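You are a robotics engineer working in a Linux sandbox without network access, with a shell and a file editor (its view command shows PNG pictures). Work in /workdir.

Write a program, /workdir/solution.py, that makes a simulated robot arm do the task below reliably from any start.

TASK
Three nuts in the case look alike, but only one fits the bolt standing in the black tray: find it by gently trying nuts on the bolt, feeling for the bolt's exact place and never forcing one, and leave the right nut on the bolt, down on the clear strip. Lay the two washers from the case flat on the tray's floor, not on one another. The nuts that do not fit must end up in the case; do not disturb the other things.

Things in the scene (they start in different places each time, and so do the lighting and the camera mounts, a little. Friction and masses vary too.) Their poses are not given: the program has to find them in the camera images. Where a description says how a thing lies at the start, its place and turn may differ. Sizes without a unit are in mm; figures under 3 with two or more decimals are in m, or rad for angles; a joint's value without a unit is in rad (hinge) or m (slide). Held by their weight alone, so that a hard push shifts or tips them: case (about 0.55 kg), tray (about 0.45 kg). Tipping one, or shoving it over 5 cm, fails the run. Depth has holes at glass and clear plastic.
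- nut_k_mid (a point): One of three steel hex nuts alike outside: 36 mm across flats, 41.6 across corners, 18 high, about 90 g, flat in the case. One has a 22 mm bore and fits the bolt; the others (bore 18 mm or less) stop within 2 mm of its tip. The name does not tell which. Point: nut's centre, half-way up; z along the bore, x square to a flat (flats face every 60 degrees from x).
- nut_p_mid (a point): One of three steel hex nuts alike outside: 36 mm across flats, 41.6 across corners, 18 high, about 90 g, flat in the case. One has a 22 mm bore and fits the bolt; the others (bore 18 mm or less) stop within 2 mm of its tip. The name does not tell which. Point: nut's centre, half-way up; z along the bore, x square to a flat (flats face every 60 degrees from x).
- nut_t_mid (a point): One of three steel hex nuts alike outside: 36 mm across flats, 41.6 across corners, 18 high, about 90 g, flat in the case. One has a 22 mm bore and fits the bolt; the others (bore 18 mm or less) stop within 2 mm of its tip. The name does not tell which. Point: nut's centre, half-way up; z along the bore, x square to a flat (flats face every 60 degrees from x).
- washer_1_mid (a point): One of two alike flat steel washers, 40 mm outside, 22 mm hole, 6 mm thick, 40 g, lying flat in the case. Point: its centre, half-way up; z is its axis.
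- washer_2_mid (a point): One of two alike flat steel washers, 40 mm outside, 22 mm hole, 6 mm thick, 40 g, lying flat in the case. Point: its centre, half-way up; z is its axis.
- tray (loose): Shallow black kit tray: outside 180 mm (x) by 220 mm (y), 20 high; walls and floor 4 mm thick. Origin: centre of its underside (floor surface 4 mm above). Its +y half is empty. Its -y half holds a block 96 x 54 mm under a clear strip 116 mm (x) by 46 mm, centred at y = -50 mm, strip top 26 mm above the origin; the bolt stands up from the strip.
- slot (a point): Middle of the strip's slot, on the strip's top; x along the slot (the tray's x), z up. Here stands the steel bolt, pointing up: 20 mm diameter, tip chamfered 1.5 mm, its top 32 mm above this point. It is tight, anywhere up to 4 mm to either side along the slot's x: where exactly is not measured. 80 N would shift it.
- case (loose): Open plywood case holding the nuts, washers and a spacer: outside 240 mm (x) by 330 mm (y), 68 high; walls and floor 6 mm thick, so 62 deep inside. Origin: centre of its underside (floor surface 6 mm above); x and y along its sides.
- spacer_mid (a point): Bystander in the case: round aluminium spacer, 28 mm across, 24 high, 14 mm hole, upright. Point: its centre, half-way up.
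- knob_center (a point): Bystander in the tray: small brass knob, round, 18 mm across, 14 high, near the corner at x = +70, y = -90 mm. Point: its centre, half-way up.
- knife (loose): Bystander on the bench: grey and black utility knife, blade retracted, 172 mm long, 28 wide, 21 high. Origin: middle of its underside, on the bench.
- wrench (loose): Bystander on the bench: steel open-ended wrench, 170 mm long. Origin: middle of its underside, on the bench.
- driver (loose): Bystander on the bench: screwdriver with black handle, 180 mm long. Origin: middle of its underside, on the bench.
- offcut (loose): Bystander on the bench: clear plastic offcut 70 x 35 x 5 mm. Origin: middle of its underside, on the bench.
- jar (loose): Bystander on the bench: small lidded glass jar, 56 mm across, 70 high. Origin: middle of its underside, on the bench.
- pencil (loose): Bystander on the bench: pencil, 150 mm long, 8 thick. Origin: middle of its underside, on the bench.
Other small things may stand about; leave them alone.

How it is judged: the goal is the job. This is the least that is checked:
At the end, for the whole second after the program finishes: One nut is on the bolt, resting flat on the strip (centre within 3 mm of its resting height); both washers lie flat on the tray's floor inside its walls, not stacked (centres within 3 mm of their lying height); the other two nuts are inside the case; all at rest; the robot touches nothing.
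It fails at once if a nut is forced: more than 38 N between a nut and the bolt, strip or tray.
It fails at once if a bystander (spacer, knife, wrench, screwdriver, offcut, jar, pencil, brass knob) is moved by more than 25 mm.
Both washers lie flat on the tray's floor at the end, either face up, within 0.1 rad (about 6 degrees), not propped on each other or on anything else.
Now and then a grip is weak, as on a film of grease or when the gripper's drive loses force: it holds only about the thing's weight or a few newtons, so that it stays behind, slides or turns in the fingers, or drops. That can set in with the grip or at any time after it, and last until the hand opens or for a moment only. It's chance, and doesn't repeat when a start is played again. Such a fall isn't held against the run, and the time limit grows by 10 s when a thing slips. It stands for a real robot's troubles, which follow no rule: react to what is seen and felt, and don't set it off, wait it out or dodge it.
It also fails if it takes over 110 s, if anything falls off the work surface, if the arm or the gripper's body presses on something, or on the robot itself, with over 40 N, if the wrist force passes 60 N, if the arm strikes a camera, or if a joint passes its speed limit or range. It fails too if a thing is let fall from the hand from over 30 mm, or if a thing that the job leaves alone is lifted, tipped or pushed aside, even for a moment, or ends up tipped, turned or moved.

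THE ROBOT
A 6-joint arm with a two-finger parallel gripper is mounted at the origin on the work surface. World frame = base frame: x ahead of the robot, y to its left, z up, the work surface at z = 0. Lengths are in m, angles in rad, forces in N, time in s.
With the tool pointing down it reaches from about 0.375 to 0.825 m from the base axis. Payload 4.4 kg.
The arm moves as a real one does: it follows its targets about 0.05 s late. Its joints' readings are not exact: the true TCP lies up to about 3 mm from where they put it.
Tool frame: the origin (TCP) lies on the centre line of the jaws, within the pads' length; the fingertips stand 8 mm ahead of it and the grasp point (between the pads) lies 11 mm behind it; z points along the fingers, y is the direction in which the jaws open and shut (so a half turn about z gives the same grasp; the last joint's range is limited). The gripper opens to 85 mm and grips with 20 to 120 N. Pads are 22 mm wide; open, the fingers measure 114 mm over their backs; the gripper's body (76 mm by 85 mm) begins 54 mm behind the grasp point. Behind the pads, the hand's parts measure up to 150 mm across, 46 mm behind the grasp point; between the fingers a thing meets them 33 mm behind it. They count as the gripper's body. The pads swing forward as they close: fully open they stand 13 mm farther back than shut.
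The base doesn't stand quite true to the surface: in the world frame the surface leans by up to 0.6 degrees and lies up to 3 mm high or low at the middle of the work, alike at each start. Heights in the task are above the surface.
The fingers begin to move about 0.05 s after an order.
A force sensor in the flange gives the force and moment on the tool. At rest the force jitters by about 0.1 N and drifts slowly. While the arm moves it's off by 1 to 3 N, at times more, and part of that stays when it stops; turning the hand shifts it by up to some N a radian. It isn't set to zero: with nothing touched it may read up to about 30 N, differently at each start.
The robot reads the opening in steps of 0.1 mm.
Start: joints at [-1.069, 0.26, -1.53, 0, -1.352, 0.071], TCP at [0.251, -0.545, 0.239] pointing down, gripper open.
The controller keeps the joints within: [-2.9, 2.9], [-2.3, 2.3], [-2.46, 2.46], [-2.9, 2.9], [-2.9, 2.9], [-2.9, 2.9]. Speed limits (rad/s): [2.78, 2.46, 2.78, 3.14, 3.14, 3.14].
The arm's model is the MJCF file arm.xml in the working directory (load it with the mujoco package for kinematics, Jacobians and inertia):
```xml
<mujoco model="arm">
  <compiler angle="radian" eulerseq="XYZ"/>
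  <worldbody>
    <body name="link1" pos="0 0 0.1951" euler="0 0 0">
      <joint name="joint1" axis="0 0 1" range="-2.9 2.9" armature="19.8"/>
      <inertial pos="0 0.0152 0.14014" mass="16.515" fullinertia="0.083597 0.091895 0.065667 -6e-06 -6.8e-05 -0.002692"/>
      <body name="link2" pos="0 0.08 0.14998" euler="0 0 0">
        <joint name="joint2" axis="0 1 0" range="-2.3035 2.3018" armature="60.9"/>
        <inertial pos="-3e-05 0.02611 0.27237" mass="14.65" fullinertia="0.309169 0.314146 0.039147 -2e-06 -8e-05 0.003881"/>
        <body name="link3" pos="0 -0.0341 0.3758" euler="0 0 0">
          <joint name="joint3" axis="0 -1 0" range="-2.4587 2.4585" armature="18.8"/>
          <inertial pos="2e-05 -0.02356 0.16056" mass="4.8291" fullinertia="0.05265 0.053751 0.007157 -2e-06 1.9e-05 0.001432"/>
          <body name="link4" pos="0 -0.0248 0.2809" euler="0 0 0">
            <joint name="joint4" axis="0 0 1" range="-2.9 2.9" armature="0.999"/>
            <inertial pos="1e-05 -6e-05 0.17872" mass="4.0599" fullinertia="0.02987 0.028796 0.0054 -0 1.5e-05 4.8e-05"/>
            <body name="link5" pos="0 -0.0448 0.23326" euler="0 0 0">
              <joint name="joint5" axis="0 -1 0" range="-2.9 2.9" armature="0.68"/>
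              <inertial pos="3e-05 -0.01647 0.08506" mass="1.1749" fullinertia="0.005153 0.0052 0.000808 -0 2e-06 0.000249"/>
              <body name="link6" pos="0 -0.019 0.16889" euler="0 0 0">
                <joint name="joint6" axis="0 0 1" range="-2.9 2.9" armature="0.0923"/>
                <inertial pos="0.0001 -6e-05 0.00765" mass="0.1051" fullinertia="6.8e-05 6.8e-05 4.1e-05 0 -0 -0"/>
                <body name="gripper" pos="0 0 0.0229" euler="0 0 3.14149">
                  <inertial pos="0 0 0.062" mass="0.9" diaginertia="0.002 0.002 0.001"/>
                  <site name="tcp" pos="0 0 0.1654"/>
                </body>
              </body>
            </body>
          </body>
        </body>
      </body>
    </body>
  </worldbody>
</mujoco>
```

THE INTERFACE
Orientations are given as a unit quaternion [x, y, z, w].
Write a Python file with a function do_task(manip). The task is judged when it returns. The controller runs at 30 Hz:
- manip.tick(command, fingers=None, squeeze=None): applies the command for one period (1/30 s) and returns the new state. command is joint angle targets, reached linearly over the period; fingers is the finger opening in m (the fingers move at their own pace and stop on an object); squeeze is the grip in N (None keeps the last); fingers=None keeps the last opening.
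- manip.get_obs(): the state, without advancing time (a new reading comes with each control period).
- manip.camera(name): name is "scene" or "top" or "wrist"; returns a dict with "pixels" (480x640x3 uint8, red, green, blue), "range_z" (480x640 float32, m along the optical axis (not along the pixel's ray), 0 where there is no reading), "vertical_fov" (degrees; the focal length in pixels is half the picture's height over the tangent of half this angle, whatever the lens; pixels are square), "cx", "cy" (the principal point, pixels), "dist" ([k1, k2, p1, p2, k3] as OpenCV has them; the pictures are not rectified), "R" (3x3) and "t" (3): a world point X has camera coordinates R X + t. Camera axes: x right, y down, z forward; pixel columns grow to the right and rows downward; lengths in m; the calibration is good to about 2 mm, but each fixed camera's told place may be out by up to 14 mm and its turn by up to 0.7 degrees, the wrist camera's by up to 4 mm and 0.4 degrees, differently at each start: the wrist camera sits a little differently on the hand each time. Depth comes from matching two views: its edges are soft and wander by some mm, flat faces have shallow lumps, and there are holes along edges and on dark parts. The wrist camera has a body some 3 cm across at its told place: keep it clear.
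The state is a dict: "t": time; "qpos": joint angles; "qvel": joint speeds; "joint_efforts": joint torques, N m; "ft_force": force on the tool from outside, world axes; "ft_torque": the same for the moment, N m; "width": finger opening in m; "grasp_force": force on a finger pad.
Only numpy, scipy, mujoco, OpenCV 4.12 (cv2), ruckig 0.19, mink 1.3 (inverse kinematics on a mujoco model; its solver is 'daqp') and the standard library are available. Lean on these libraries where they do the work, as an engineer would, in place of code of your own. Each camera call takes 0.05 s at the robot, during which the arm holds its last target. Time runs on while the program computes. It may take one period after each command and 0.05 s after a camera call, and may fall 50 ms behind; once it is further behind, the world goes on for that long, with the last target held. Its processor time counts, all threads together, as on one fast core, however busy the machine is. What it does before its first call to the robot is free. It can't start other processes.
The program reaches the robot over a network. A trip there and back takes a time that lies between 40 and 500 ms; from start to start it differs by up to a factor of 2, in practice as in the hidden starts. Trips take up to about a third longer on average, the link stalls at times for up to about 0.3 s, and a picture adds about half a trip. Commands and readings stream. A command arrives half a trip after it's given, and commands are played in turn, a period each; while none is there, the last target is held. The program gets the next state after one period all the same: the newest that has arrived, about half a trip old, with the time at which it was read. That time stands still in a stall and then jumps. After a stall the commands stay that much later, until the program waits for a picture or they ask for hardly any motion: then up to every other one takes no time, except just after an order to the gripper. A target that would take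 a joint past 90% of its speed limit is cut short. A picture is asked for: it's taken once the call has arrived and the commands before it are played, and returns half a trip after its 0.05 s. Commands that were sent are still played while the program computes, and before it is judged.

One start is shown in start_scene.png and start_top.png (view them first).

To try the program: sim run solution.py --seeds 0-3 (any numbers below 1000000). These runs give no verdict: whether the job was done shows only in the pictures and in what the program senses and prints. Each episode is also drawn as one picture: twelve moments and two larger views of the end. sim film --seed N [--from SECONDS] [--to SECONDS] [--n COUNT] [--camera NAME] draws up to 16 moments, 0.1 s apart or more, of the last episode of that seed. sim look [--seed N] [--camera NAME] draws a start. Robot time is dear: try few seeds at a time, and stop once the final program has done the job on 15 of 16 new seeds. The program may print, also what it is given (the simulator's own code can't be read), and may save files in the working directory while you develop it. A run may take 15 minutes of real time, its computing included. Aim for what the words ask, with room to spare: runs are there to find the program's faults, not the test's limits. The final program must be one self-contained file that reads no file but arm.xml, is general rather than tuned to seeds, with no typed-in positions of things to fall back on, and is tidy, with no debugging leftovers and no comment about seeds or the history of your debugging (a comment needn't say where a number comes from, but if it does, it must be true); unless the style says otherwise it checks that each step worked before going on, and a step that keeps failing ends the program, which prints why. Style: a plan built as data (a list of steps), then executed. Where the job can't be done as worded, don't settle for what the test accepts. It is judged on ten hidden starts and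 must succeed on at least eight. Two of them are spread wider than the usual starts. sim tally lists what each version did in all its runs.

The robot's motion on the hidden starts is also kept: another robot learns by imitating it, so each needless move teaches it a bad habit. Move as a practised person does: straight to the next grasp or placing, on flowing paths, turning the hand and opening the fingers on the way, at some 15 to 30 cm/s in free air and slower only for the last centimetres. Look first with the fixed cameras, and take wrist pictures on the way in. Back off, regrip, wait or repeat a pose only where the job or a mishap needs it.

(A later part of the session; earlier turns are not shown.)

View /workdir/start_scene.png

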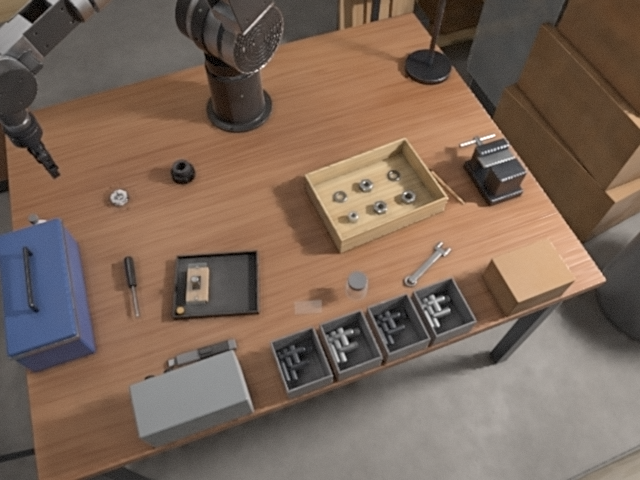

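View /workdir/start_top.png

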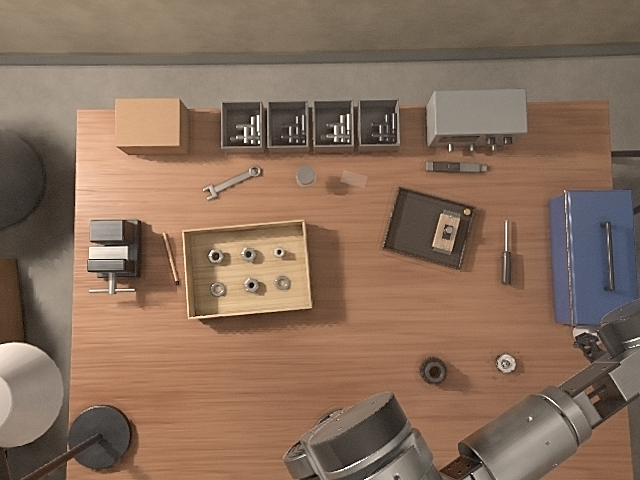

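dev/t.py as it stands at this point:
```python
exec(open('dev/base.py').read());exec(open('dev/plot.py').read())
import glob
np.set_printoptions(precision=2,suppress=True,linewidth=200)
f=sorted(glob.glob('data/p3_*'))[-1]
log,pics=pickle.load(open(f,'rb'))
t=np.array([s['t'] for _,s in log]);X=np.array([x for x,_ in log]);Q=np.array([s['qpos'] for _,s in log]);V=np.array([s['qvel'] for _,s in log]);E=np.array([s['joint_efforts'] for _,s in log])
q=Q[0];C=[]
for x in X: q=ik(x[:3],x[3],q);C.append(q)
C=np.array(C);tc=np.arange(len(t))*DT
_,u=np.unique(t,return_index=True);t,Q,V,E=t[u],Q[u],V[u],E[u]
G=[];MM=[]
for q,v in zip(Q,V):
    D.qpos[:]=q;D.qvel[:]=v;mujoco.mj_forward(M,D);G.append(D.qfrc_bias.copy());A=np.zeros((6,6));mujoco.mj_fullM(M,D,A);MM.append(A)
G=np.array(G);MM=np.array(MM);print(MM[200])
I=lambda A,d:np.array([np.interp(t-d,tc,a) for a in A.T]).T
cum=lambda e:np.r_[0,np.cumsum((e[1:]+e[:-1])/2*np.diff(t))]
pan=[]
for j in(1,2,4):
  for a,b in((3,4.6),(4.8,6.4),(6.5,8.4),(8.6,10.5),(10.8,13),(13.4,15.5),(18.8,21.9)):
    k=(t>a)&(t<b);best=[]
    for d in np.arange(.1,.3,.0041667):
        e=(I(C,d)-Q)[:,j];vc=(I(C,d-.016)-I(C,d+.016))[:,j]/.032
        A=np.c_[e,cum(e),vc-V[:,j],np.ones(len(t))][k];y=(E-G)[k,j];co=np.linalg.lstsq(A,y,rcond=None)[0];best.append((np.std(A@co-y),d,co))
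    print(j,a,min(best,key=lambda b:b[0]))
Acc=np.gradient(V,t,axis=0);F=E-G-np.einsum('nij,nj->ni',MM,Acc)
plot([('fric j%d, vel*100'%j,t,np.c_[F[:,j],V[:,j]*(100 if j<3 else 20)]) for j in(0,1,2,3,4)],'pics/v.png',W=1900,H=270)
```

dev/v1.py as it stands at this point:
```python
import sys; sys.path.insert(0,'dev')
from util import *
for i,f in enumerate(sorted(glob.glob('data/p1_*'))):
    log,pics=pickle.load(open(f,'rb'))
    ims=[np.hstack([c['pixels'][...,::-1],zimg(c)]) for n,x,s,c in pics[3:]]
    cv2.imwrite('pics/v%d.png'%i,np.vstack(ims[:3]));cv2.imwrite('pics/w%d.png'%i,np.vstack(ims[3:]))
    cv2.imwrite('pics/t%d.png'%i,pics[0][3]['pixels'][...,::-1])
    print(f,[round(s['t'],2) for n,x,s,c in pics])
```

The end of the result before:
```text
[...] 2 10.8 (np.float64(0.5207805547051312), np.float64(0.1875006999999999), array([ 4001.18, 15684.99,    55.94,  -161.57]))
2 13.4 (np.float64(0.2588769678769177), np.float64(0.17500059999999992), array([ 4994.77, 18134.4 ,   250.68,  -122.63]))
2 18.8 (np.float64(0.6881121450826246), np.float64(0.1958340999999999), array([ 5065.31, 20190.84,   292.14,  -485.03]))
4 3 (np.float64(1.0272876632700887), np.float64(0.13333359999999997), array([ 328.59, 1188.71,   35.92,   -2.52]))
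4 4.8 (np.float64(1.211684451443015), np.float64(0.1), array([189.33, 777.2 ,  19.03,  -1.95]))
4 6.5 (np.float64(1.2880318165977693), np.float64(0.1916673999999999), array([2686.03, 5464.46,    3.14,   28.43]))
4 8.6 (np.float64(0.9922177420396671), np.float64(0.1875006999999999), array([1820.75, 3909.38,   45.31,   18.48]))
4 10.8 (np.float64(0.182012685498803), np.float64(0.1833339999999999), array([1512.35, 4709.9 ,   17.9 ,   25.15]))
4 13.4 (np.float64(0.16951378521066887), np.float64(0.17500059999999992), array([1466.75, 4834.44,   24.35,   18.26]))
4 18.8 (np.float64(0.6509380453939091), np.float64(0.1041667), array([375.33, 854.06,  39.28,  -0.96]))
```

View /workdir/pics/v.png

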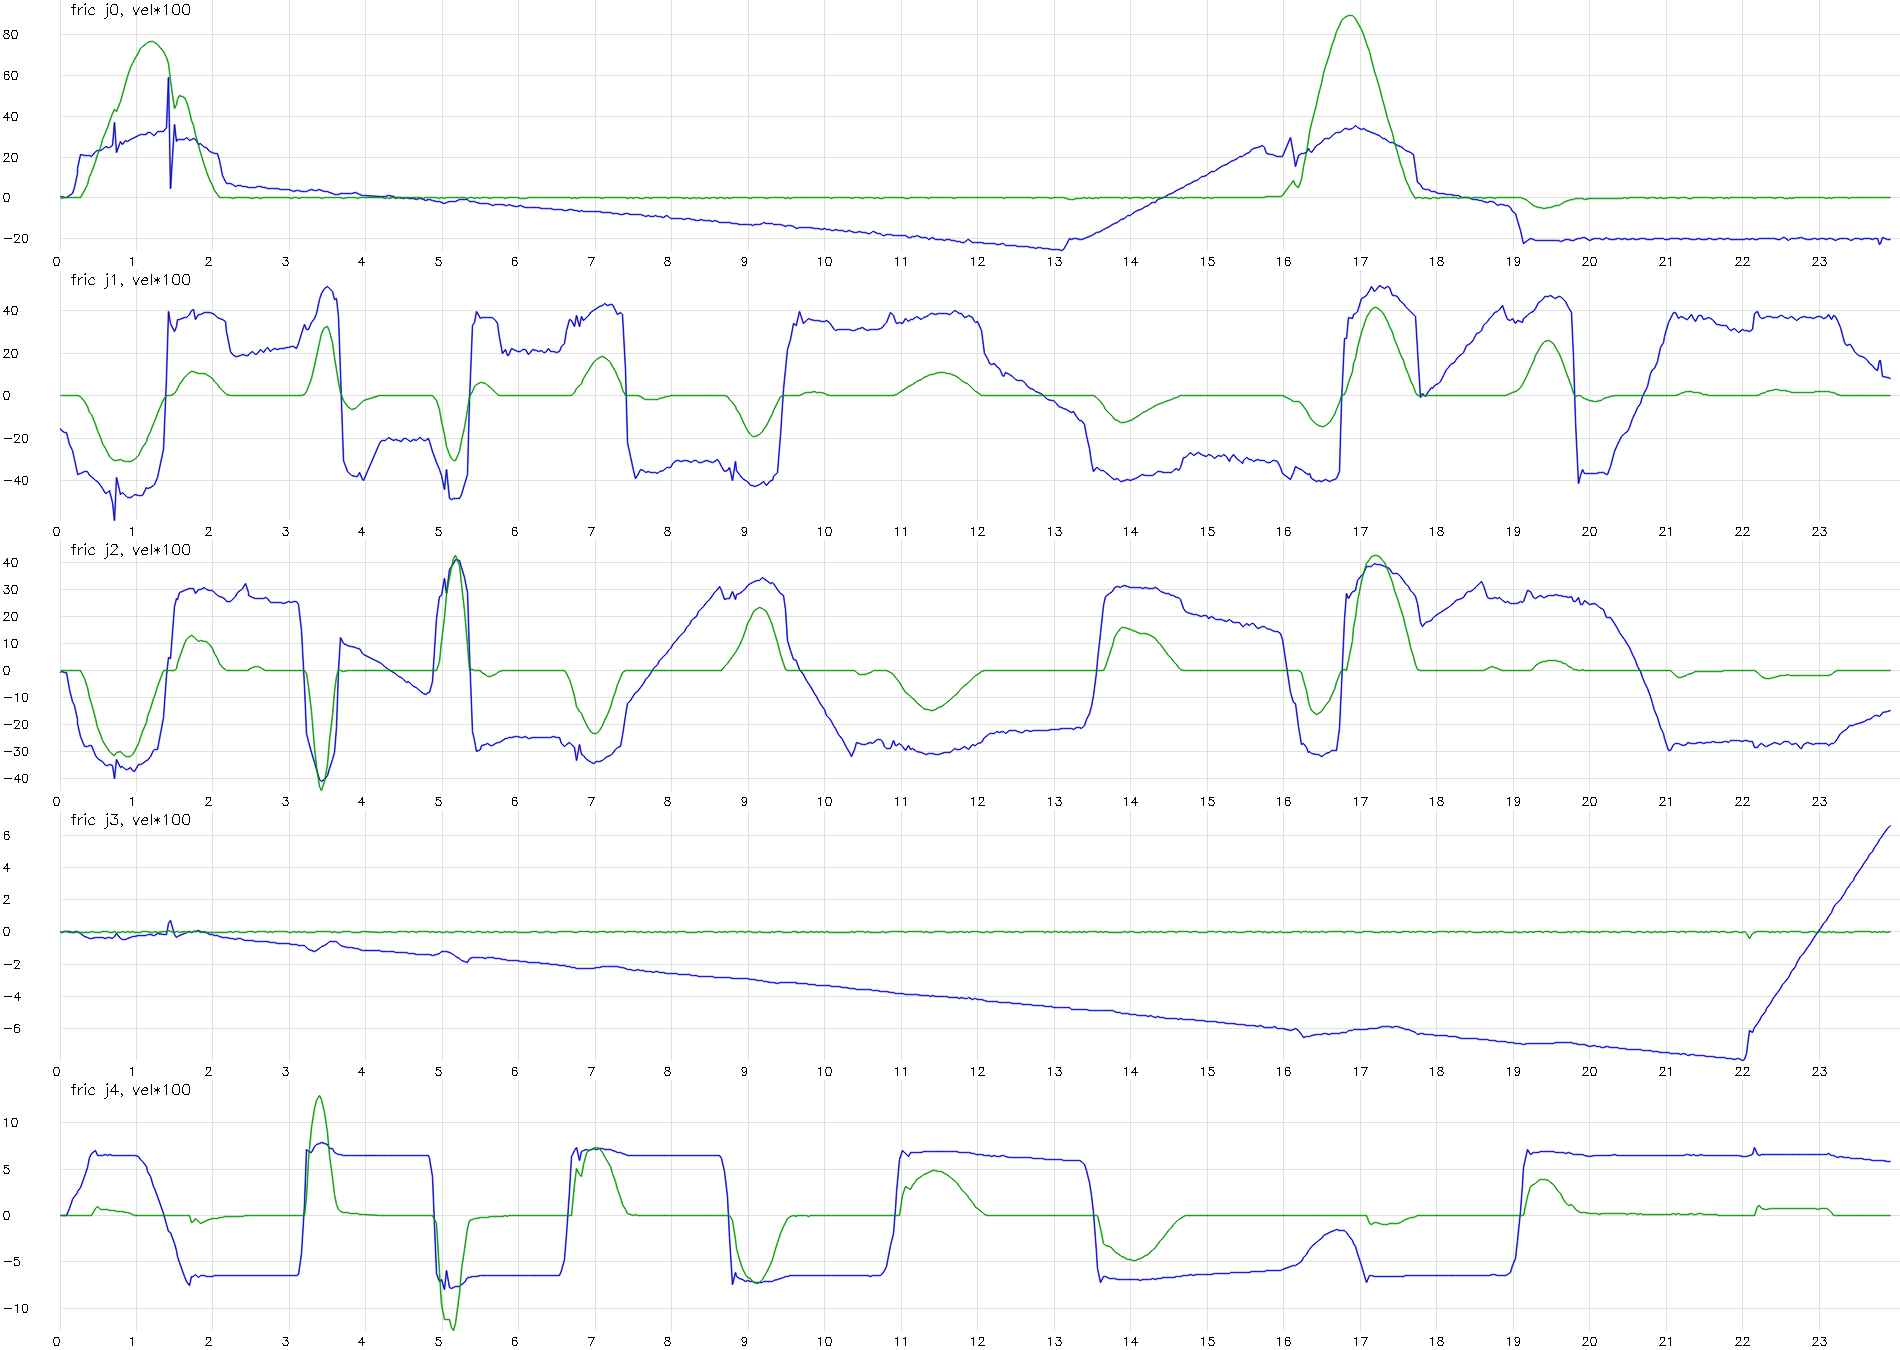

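```bash
cd /workdir; which gcc cc; python -c "import numba" ; cat > dev/idf.py <<'E'
exec(open('dev/base.py').read());exec(open('dev/plot.py').read())
import glob
from scipy.optimize import least_squares
np.set_printoptions(precision=3,suppress=True,linewidth=200)
f=sorted(glob.glob('data/p3_*'))[-1]
log,pics=pickle.load(open(f,'rb'))
t=np.array([s['t'] for _,s in log]);X=np.array([x for x,_ in log]);Q=np.array([s['qpos'] for _,s in log]);V=np.array([s['qvel'] for _,s in log]);E=np.array([s['joint_efforts'] for _,s in log])
q=Q[0];C=[]
for x in X: q=ik(x[:3],x[3],q);C.append(q)
C=np.array(C);tc=np.arange(len(t))*DT
_,u=np.unique(t,return_index=True);t,Q,V,E=t[u],Q[u],V[u],E[u]
G=[]
for q,v in zip(Q,V):
    D.qpos[:]=q;D.qvel[:]=v;mujoco.mj_forward(M,D);G.append(D.qfrc_bias.copy())
G=np.array(G)
from scipy.interpolate import CubicHermiteSpline as H
from scipy.signal import lfilter
h=1/240;tt=np.arange(0.1,t[-1],h);Qf=H(t,Q,V)(tt);Vf=H(t,Q,V)(tt,1)
W=[(3.05,4.0),(4.6,6.4),(6.4,8.4),(8.6,10.5),(10.7,13),(13.2,15.5),(16.3,18.5),(18.7,21.9),(21.9,23.8)]
def model(p,j,d,a,b,tau):
    kp,ki,kd,kv,cl=p
    r=np.interp(tt-d,tc,C[:,j]); al=h/(tau+h); r=lfilter([al],[1,al-1],r-r[0])+r[0]; rv=np.gradient(r,h)
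    k=(tt>=a)&(tt<b+.05); e=(r-Qf[:,j])[k]; pd=kp*e+kd*(kv*rv[k]-Vf[k,j]); m=(t>=a)&(t<b)
    y=(E-G)[m,j]; I=np.mean(y[:2]-np.interp(t[m][:2],tt[k],pd)); Is=np.empty(len(e))
    for i,ei in enumerate(e): I=min(cl,max(-cl,I+ki*ei*h)); Is[i]=I
    return t[m],np.interp(t[m],tt[k],pd+Is),y,np.interp(t[m],tt[k],Is)
P0=np.array([[8500,32000,900,1,60],[5000,19000,350,1,40],[1500,4800,30,1,10]])
def res(x):
    P=P0*x[:15].reshape(3,5);out=[]
    for (a,b),d in zip(W,x[16:]):
        for p,j,w in zip(P,(1,2,4),(1,1.5,5)):
            _,m,y,_=model(p,j,d,a,b,abs(x[15]));out.append((m-y)*w)
    return np.concatenate(out)
o=least_squares(res,np.r_[np.ones(15),.03,np.full(len(W),.155)],x_scale=np.r_[np.ones(15),np.full(10,.02)],loss='soft_l1',f_scale=2,max_nfev=60)
P=P0*o.x[:15].reshape(3,5);print(P,o.x[15:],np.std(o.fun))
pan=[]
for p,j in zip(P,(1,2,4)):
    R=np.hstack([model(p,j,d,a,b,abs(o.x[15])) for (a,b),d in zip(W,o.x[16:])]);pan.append((str(j),R[0],R[1:].T))
for j,p0 in((0,[5000,19000,350,1,40]),(5,[500,2000,10,1,10])):
    p0=np.array(p0);r=least_squares(lambda x:np.concatenate([np.subtract(*model(p0*x,j,d,a,b,abs(o.x[15]))[1:3]) for (a,b),d in list(zip(W,o.x[16:]))[5:]]),np.ones(5),loss='soft_l1');print(j,p0*r.x,np.std(r.fun))
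    R=np.hstack([model(p0*r.x,j,d,a,b,abs(o.x[15])) for (a,b),d in zip(W,o.x[16:])]);pan.append((str(j),R[0],R[1:].T))
plot(pan,'pics/v.png',W=1900,H=280)
E
python dev/idf.py
```

View /workdir/pics/v.png

```text
[[ 5896.552 32435.243   467.208     0.585    33.51 ]
 [ 2330.007 23449.697   240.931     0.728    24.812]
 [  793.32   1105.3      56.554     0.586     6.451]] [0.    0.136 0.147 0.136 0.137 0.131 0.125 0.219 0.146 0.154] 12.395655803869502
0 [ 1098.877 20814.529   571.454     1.001    20.147] 3.614028127338654
5 [   1.434 1520.598    1.505    1.07     0.707] 0.021299558604264288
which: no gcc in (/usr/local/sbin:/usr/local/bin:/usr/sbin:/usr/bin:/sbin:/bin)
which: no cc in (/usr/local/sbin:/usr/local/bin:/usr/sbin:/usr/bin:/sbin:/bin)
Traceback (most recent call last):
  File "<string>", line 1, in <module>
    import numba
ModuleNotFoundError: No module named 'numba'
```

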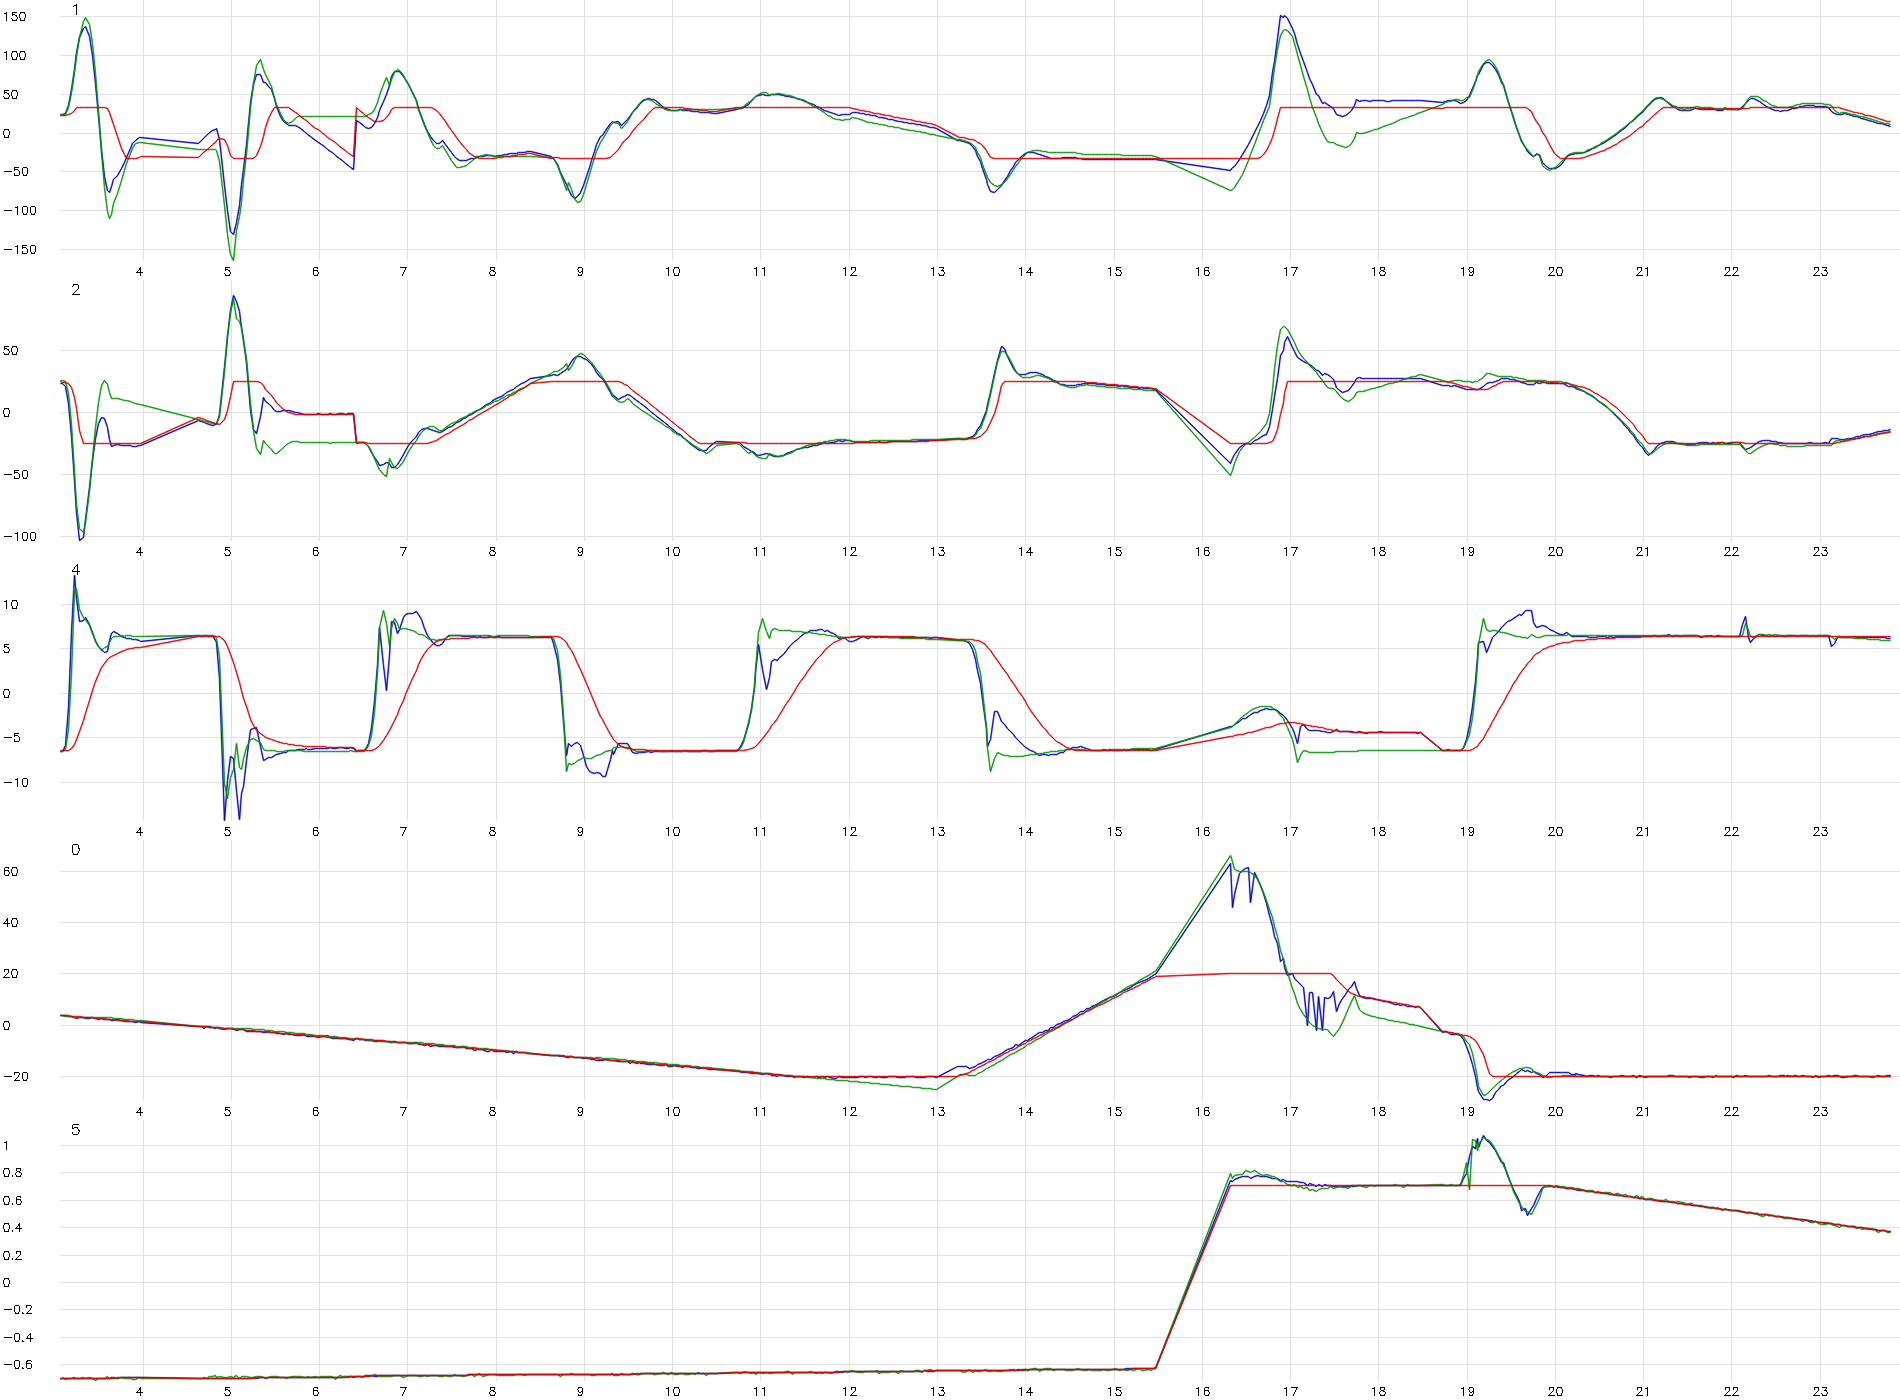

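```bash
cd /workdir; python - <<'E'
s=open('dev/idf.py').read()
s=s.replace("for i,ei in enumerate(e): I=min(cl,max(-cl,I+ki*ei*h)); Is[i]=I","Is=np.clip(I+ki*h*np.cumsum(e),-cl,cl)")
s=s.replace("W=[(3.05,4.0),(4.6,6.4),(6.4,8.4),(8.6,10.5),(10.7,13),(13.2,15.5),(16.3,18.5),(18.7,21.9),(21.9,23.8)]","W=[(3.05,4.9),(8.6,10.5),(10.7,13),(13.2,15.5),(18.7,21.9),(21.9,23.8)]")
s=s.replace("[5:]","[3:]").replace("[8500,32000,900,1,60],[5000,19000,350,1,40],[1500,4800,30,1,10]","[8500,32000,900,1,46],[5000,19000,350,1,36],[1500,4800,30,1,9]").replace(".03,np.full(len(W),.155)",".02,np.full(len(W),.163)")
open('dev/idf.py','w').write(s)
E
python dev/idf.py
```

View /workdir/pics/v.png

```text
Traceback (most recent call last):
  File "/workdir/dev/idf.py", line 34, in <module>
    o=least_squares(res,np.r_[np.ones(15),.02,np.full(len(W),.163)],x_scale=np.r_[np.ones(15),np.full(10,.02)],loss='soft_l1',f_scale=2,max_nfev=60)
ValueError: Inconsistent shapes between `x_scale` and `x0`.
```

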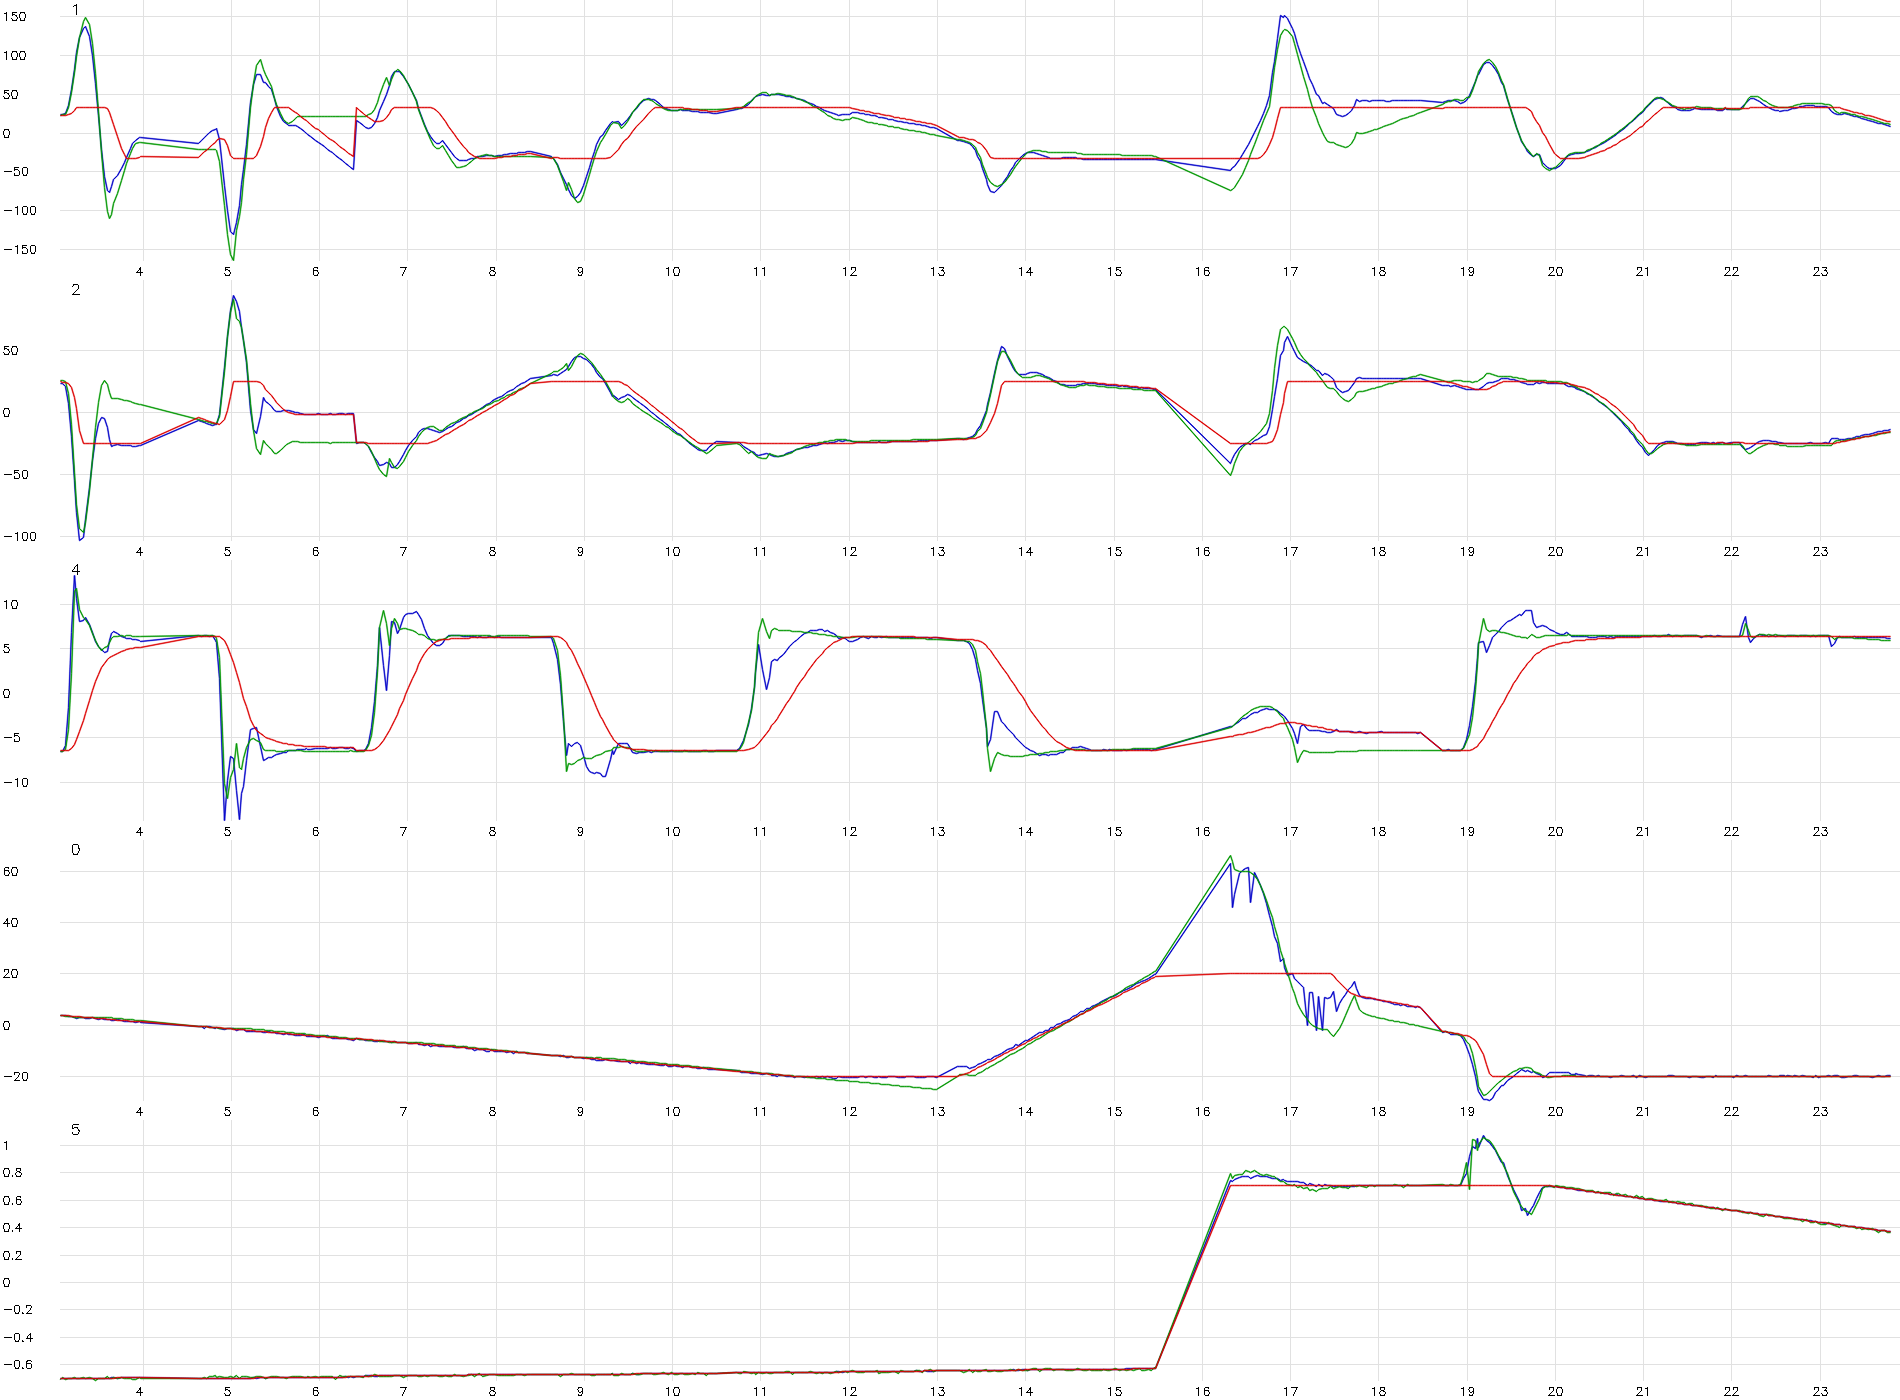

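```bash
cd /workdir; sed -i 's/np.full(10,.02)/np.full(len(W)+1,.02)/' dev/idf.py; python dev/idf.py
```

View /workdir/pics/v.png

```text
[[ 5511.176 34156.167   181.023     1.476    32.757]
 [ 2552.232 20768.527   165.824     1.298    25.376]
 [   75.768 17776.99      2.927     1.533     6.414]] [0.127 0.065 0.064 0.056 0.051 0.07  0.057] 12.547003535817124
0 [ 1015.619 22960.096   526.215     1.071    20.207] 0.9758108912737871
5 [11.64  18.058  1.126  1.307  0.677] 0.05638682041328227
```

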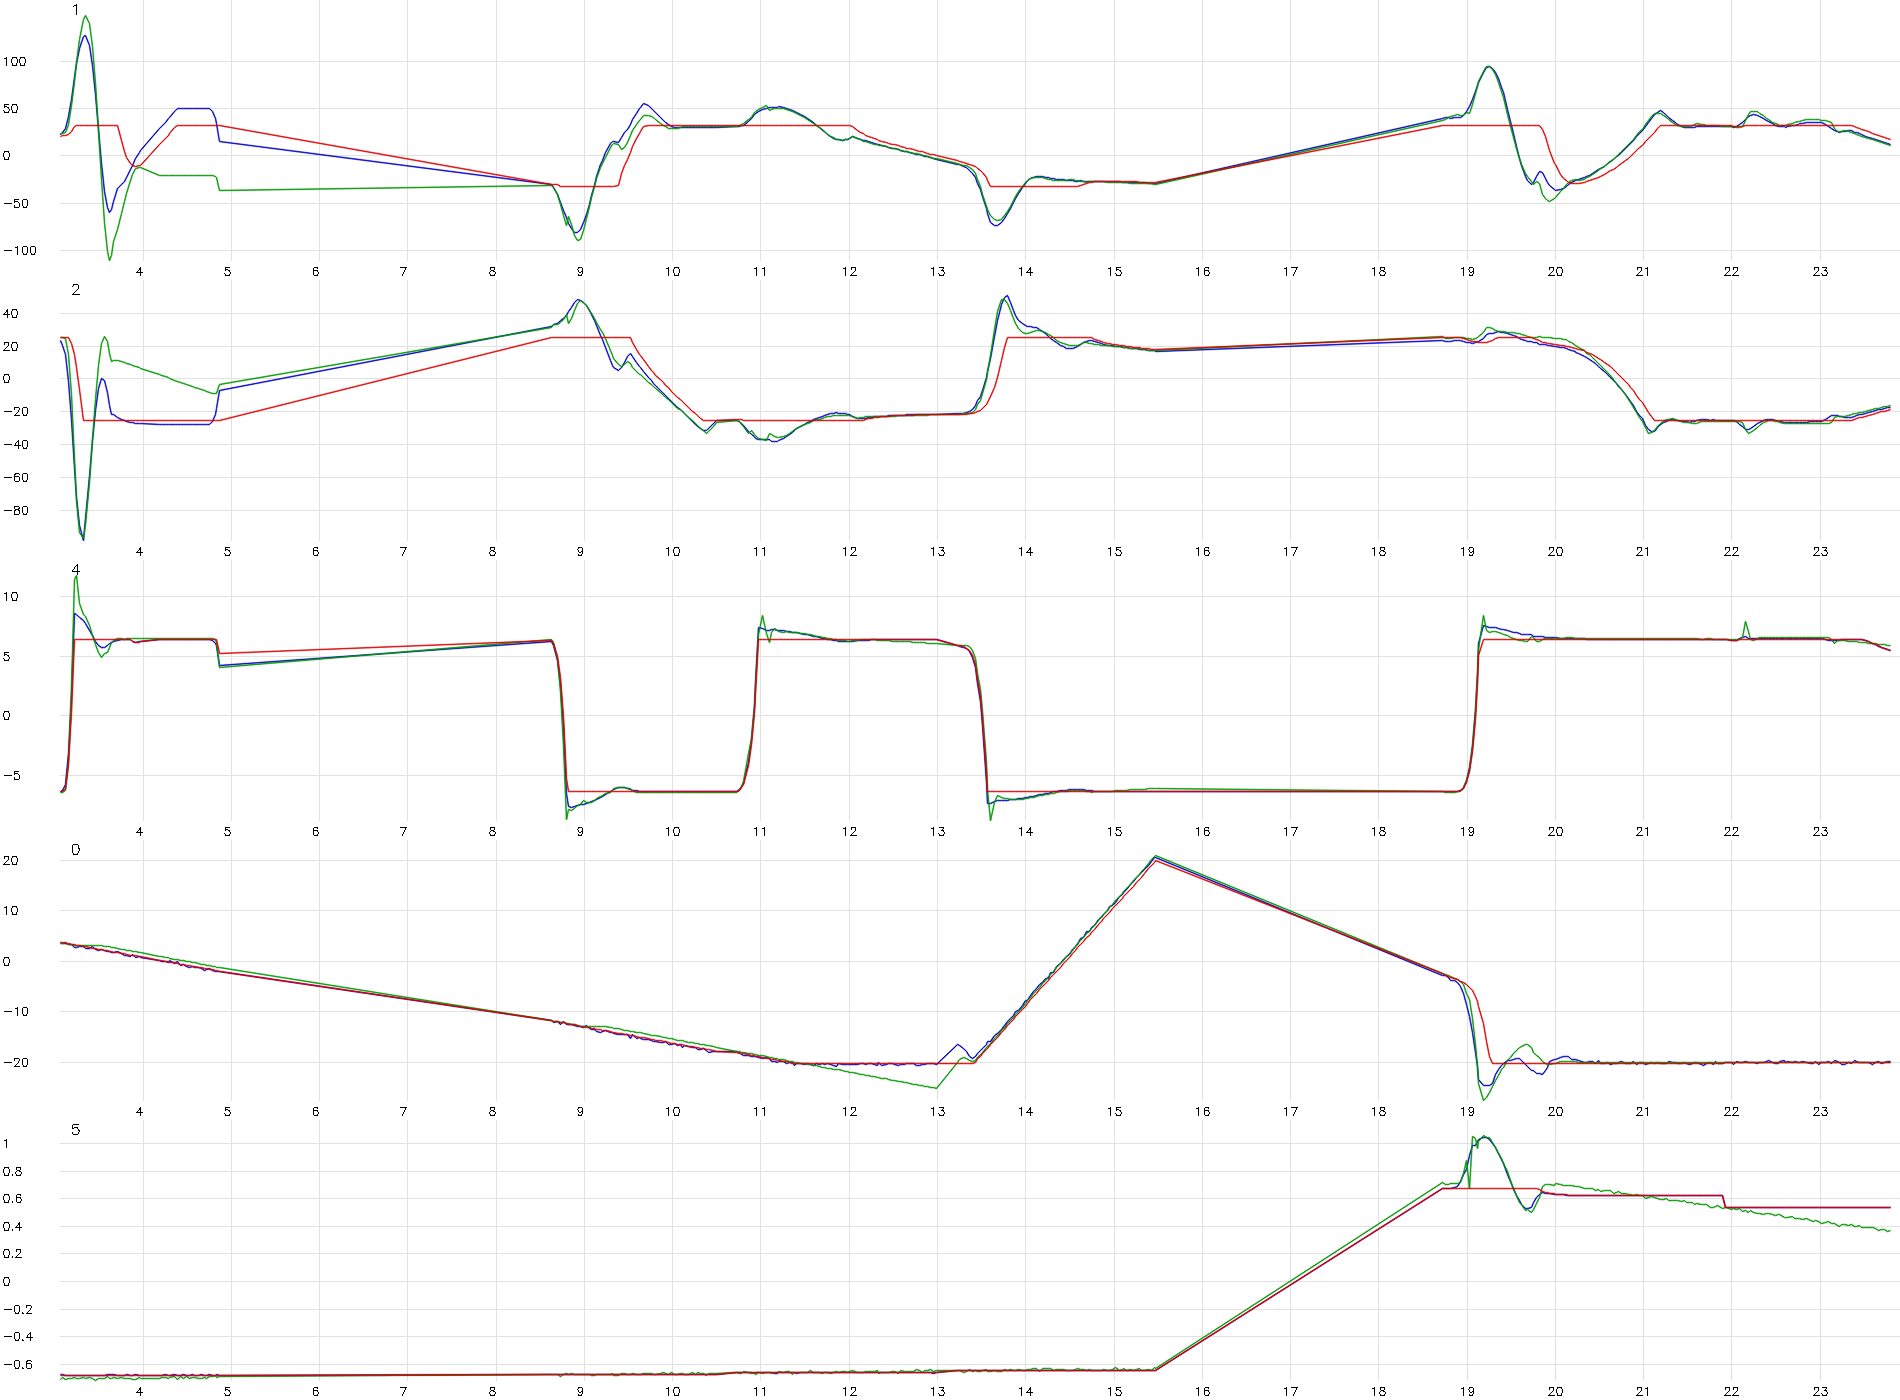

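```bash
cd /workdir; python - <<'E'
s=open('dev/idf.py').read()
s=s[:s.index('from scipy.interpolate')]+'''
import sys
h=1/360
W=np.array([0,3.0,4.6,6.4,8.5,10.6,13.1,15.8,18.6,21.9])
J=[1,2,4];Mj=np.array([66.5,21,.76]);Fc=np.array([35,26.5,6.45]);B=np.array([38,32,10])
tt=np.arange(3.0,23.8,h);wi=np.searchsorted(W,tt,'right')-2
k0=np.searchsorted(t,3.0);use=(t>3.0)&(t<23.7)&~((t>15.8)&(t<18.6));idx=np.round((t[use]-3.0)/h).astype(int)
P0=np.array([[8500,5000,1500],[32000,19000,5300],[900,350,40],[1,1,1],[50,40,10],[.006,.006,.006]],float)
def sim(x):
    n=len(x);kp,ki,kd,kv,cl,gate=(P0*np.exp(x[:,:18].reshape(n,6,3)*np.array([.2,.1,.3,.15,.3,.7])[:,None])).transpose(1,0,2)
    tau=.03*np.exp(x[:,18:19]*.5);d=.185-tau+x[:,19:]*.01;d[:,6]+=.05
    q=np.tile(Q[k0,J],(n,1));v=0*q;r=np.tile(C[int(2.8*30),J],(n,1));I=(E-G)[k0,J]-kp*(r-q);out=np.empty((len(tt),n,3));T=out.copy();CJ=C[:,J]
    for i,ti in enumerate(tt):
        u=(ti-d[:,wi[i]])*30;a=u.astype(int);f=(u-a)[:,None];c=CJ[a]*(1-f)+CJ[a+1]*f
        rv=(c-r)/(tau+h);r=r+rv*h;e=r-q
        I=np.clip(I+ki*h*(e*(abs(e)<gate) if MODE==0 else np.clip(e,-gate,gate)),-cl,cl)
        tq=kp*e+I+kd*(kv*rv-v);w=v+h*(tq-B*v)/Mj;fr=Fc*np.where(v==0,1.18,1)*h/Mj
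        v=np.sign(w)*np.maximum(abs(w)-fr,0);q=q+v*h;out[i]=q;T[i]=tq
    return out[idx],T[idx]
MODE=int(sys.argv[1])
rng=np.random.default_rng(0);mu=np.zeros(28);Cv=np.eye(28)
for g in range(70):
    x=rng.multivariate_normal(mu,Cv,400);o,T=sim(x)
    c=np.abs(o-Q[use][:,None,J]).mean((0,2))*1e3+(np.abs(T-(E-G)[use][:,None,J])/Fc).mean((0,2))*3;c[~np.isfinite(c)]=99;b=x[np.argsort(c)[:50]]
    Cv=.75*Cv+.25*(b-mu).T@(b-mu)/50;mu=b.mean(0)
print(MODE,c.min());print(P0*np.exp(mu[:18].reshape(6,3)*np.array([.2,.1,.3,.15,.3,.7])[:,None]),.03*np.exp(mu[18]*.5),.185+mu[19:]*.01)
o,T=sim(mu[None]);plot([('err',t[use],(o[:,0]-Q[use][:,J])*1e3)]+[(str(j),t[use],np.c_[T[:,0,i],(E-G)[use,j]]) for i,j in enumerate(J)],'pics/v%d.png'%MODE,W=1900)
'''
open('dev/idf2.py','w').write(s)
E
(python dev/idf2.py 0 & python dev/idf2.py 1; wait)
```

View /workdir/pics/v0.png

```text
0 0.8323553109375331
[[ 7452.595  4943.718  1909.806]
 [30894.298 17570.258  5046.419]
 [ 1145.62    339.152    54.551]
 [    1.112     1.007     1.086]
 [   93.55     64.846     7.805]
 [    0.023     0.009     0.007]] 0.028010466685202035 [0.178 0.191 0.189 0.191 0.186 0.177 0.159 0.213 0.187]
1 0.8708979420461623
[[ 7272.067  5795.148  1912.004]
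 [30433.282 25306.819  8901.791]
 [ 1159.133   397.304    33.95 ]
 [    1.118     0.947     1.328]
 [   91.651    47.892     9.216]
 [    0.018     0.002     0.001]] 0.03465108474913363 [0.183 0.194 0.187 0.189 0.183 0.174 0.11  0.212 0.188]
```

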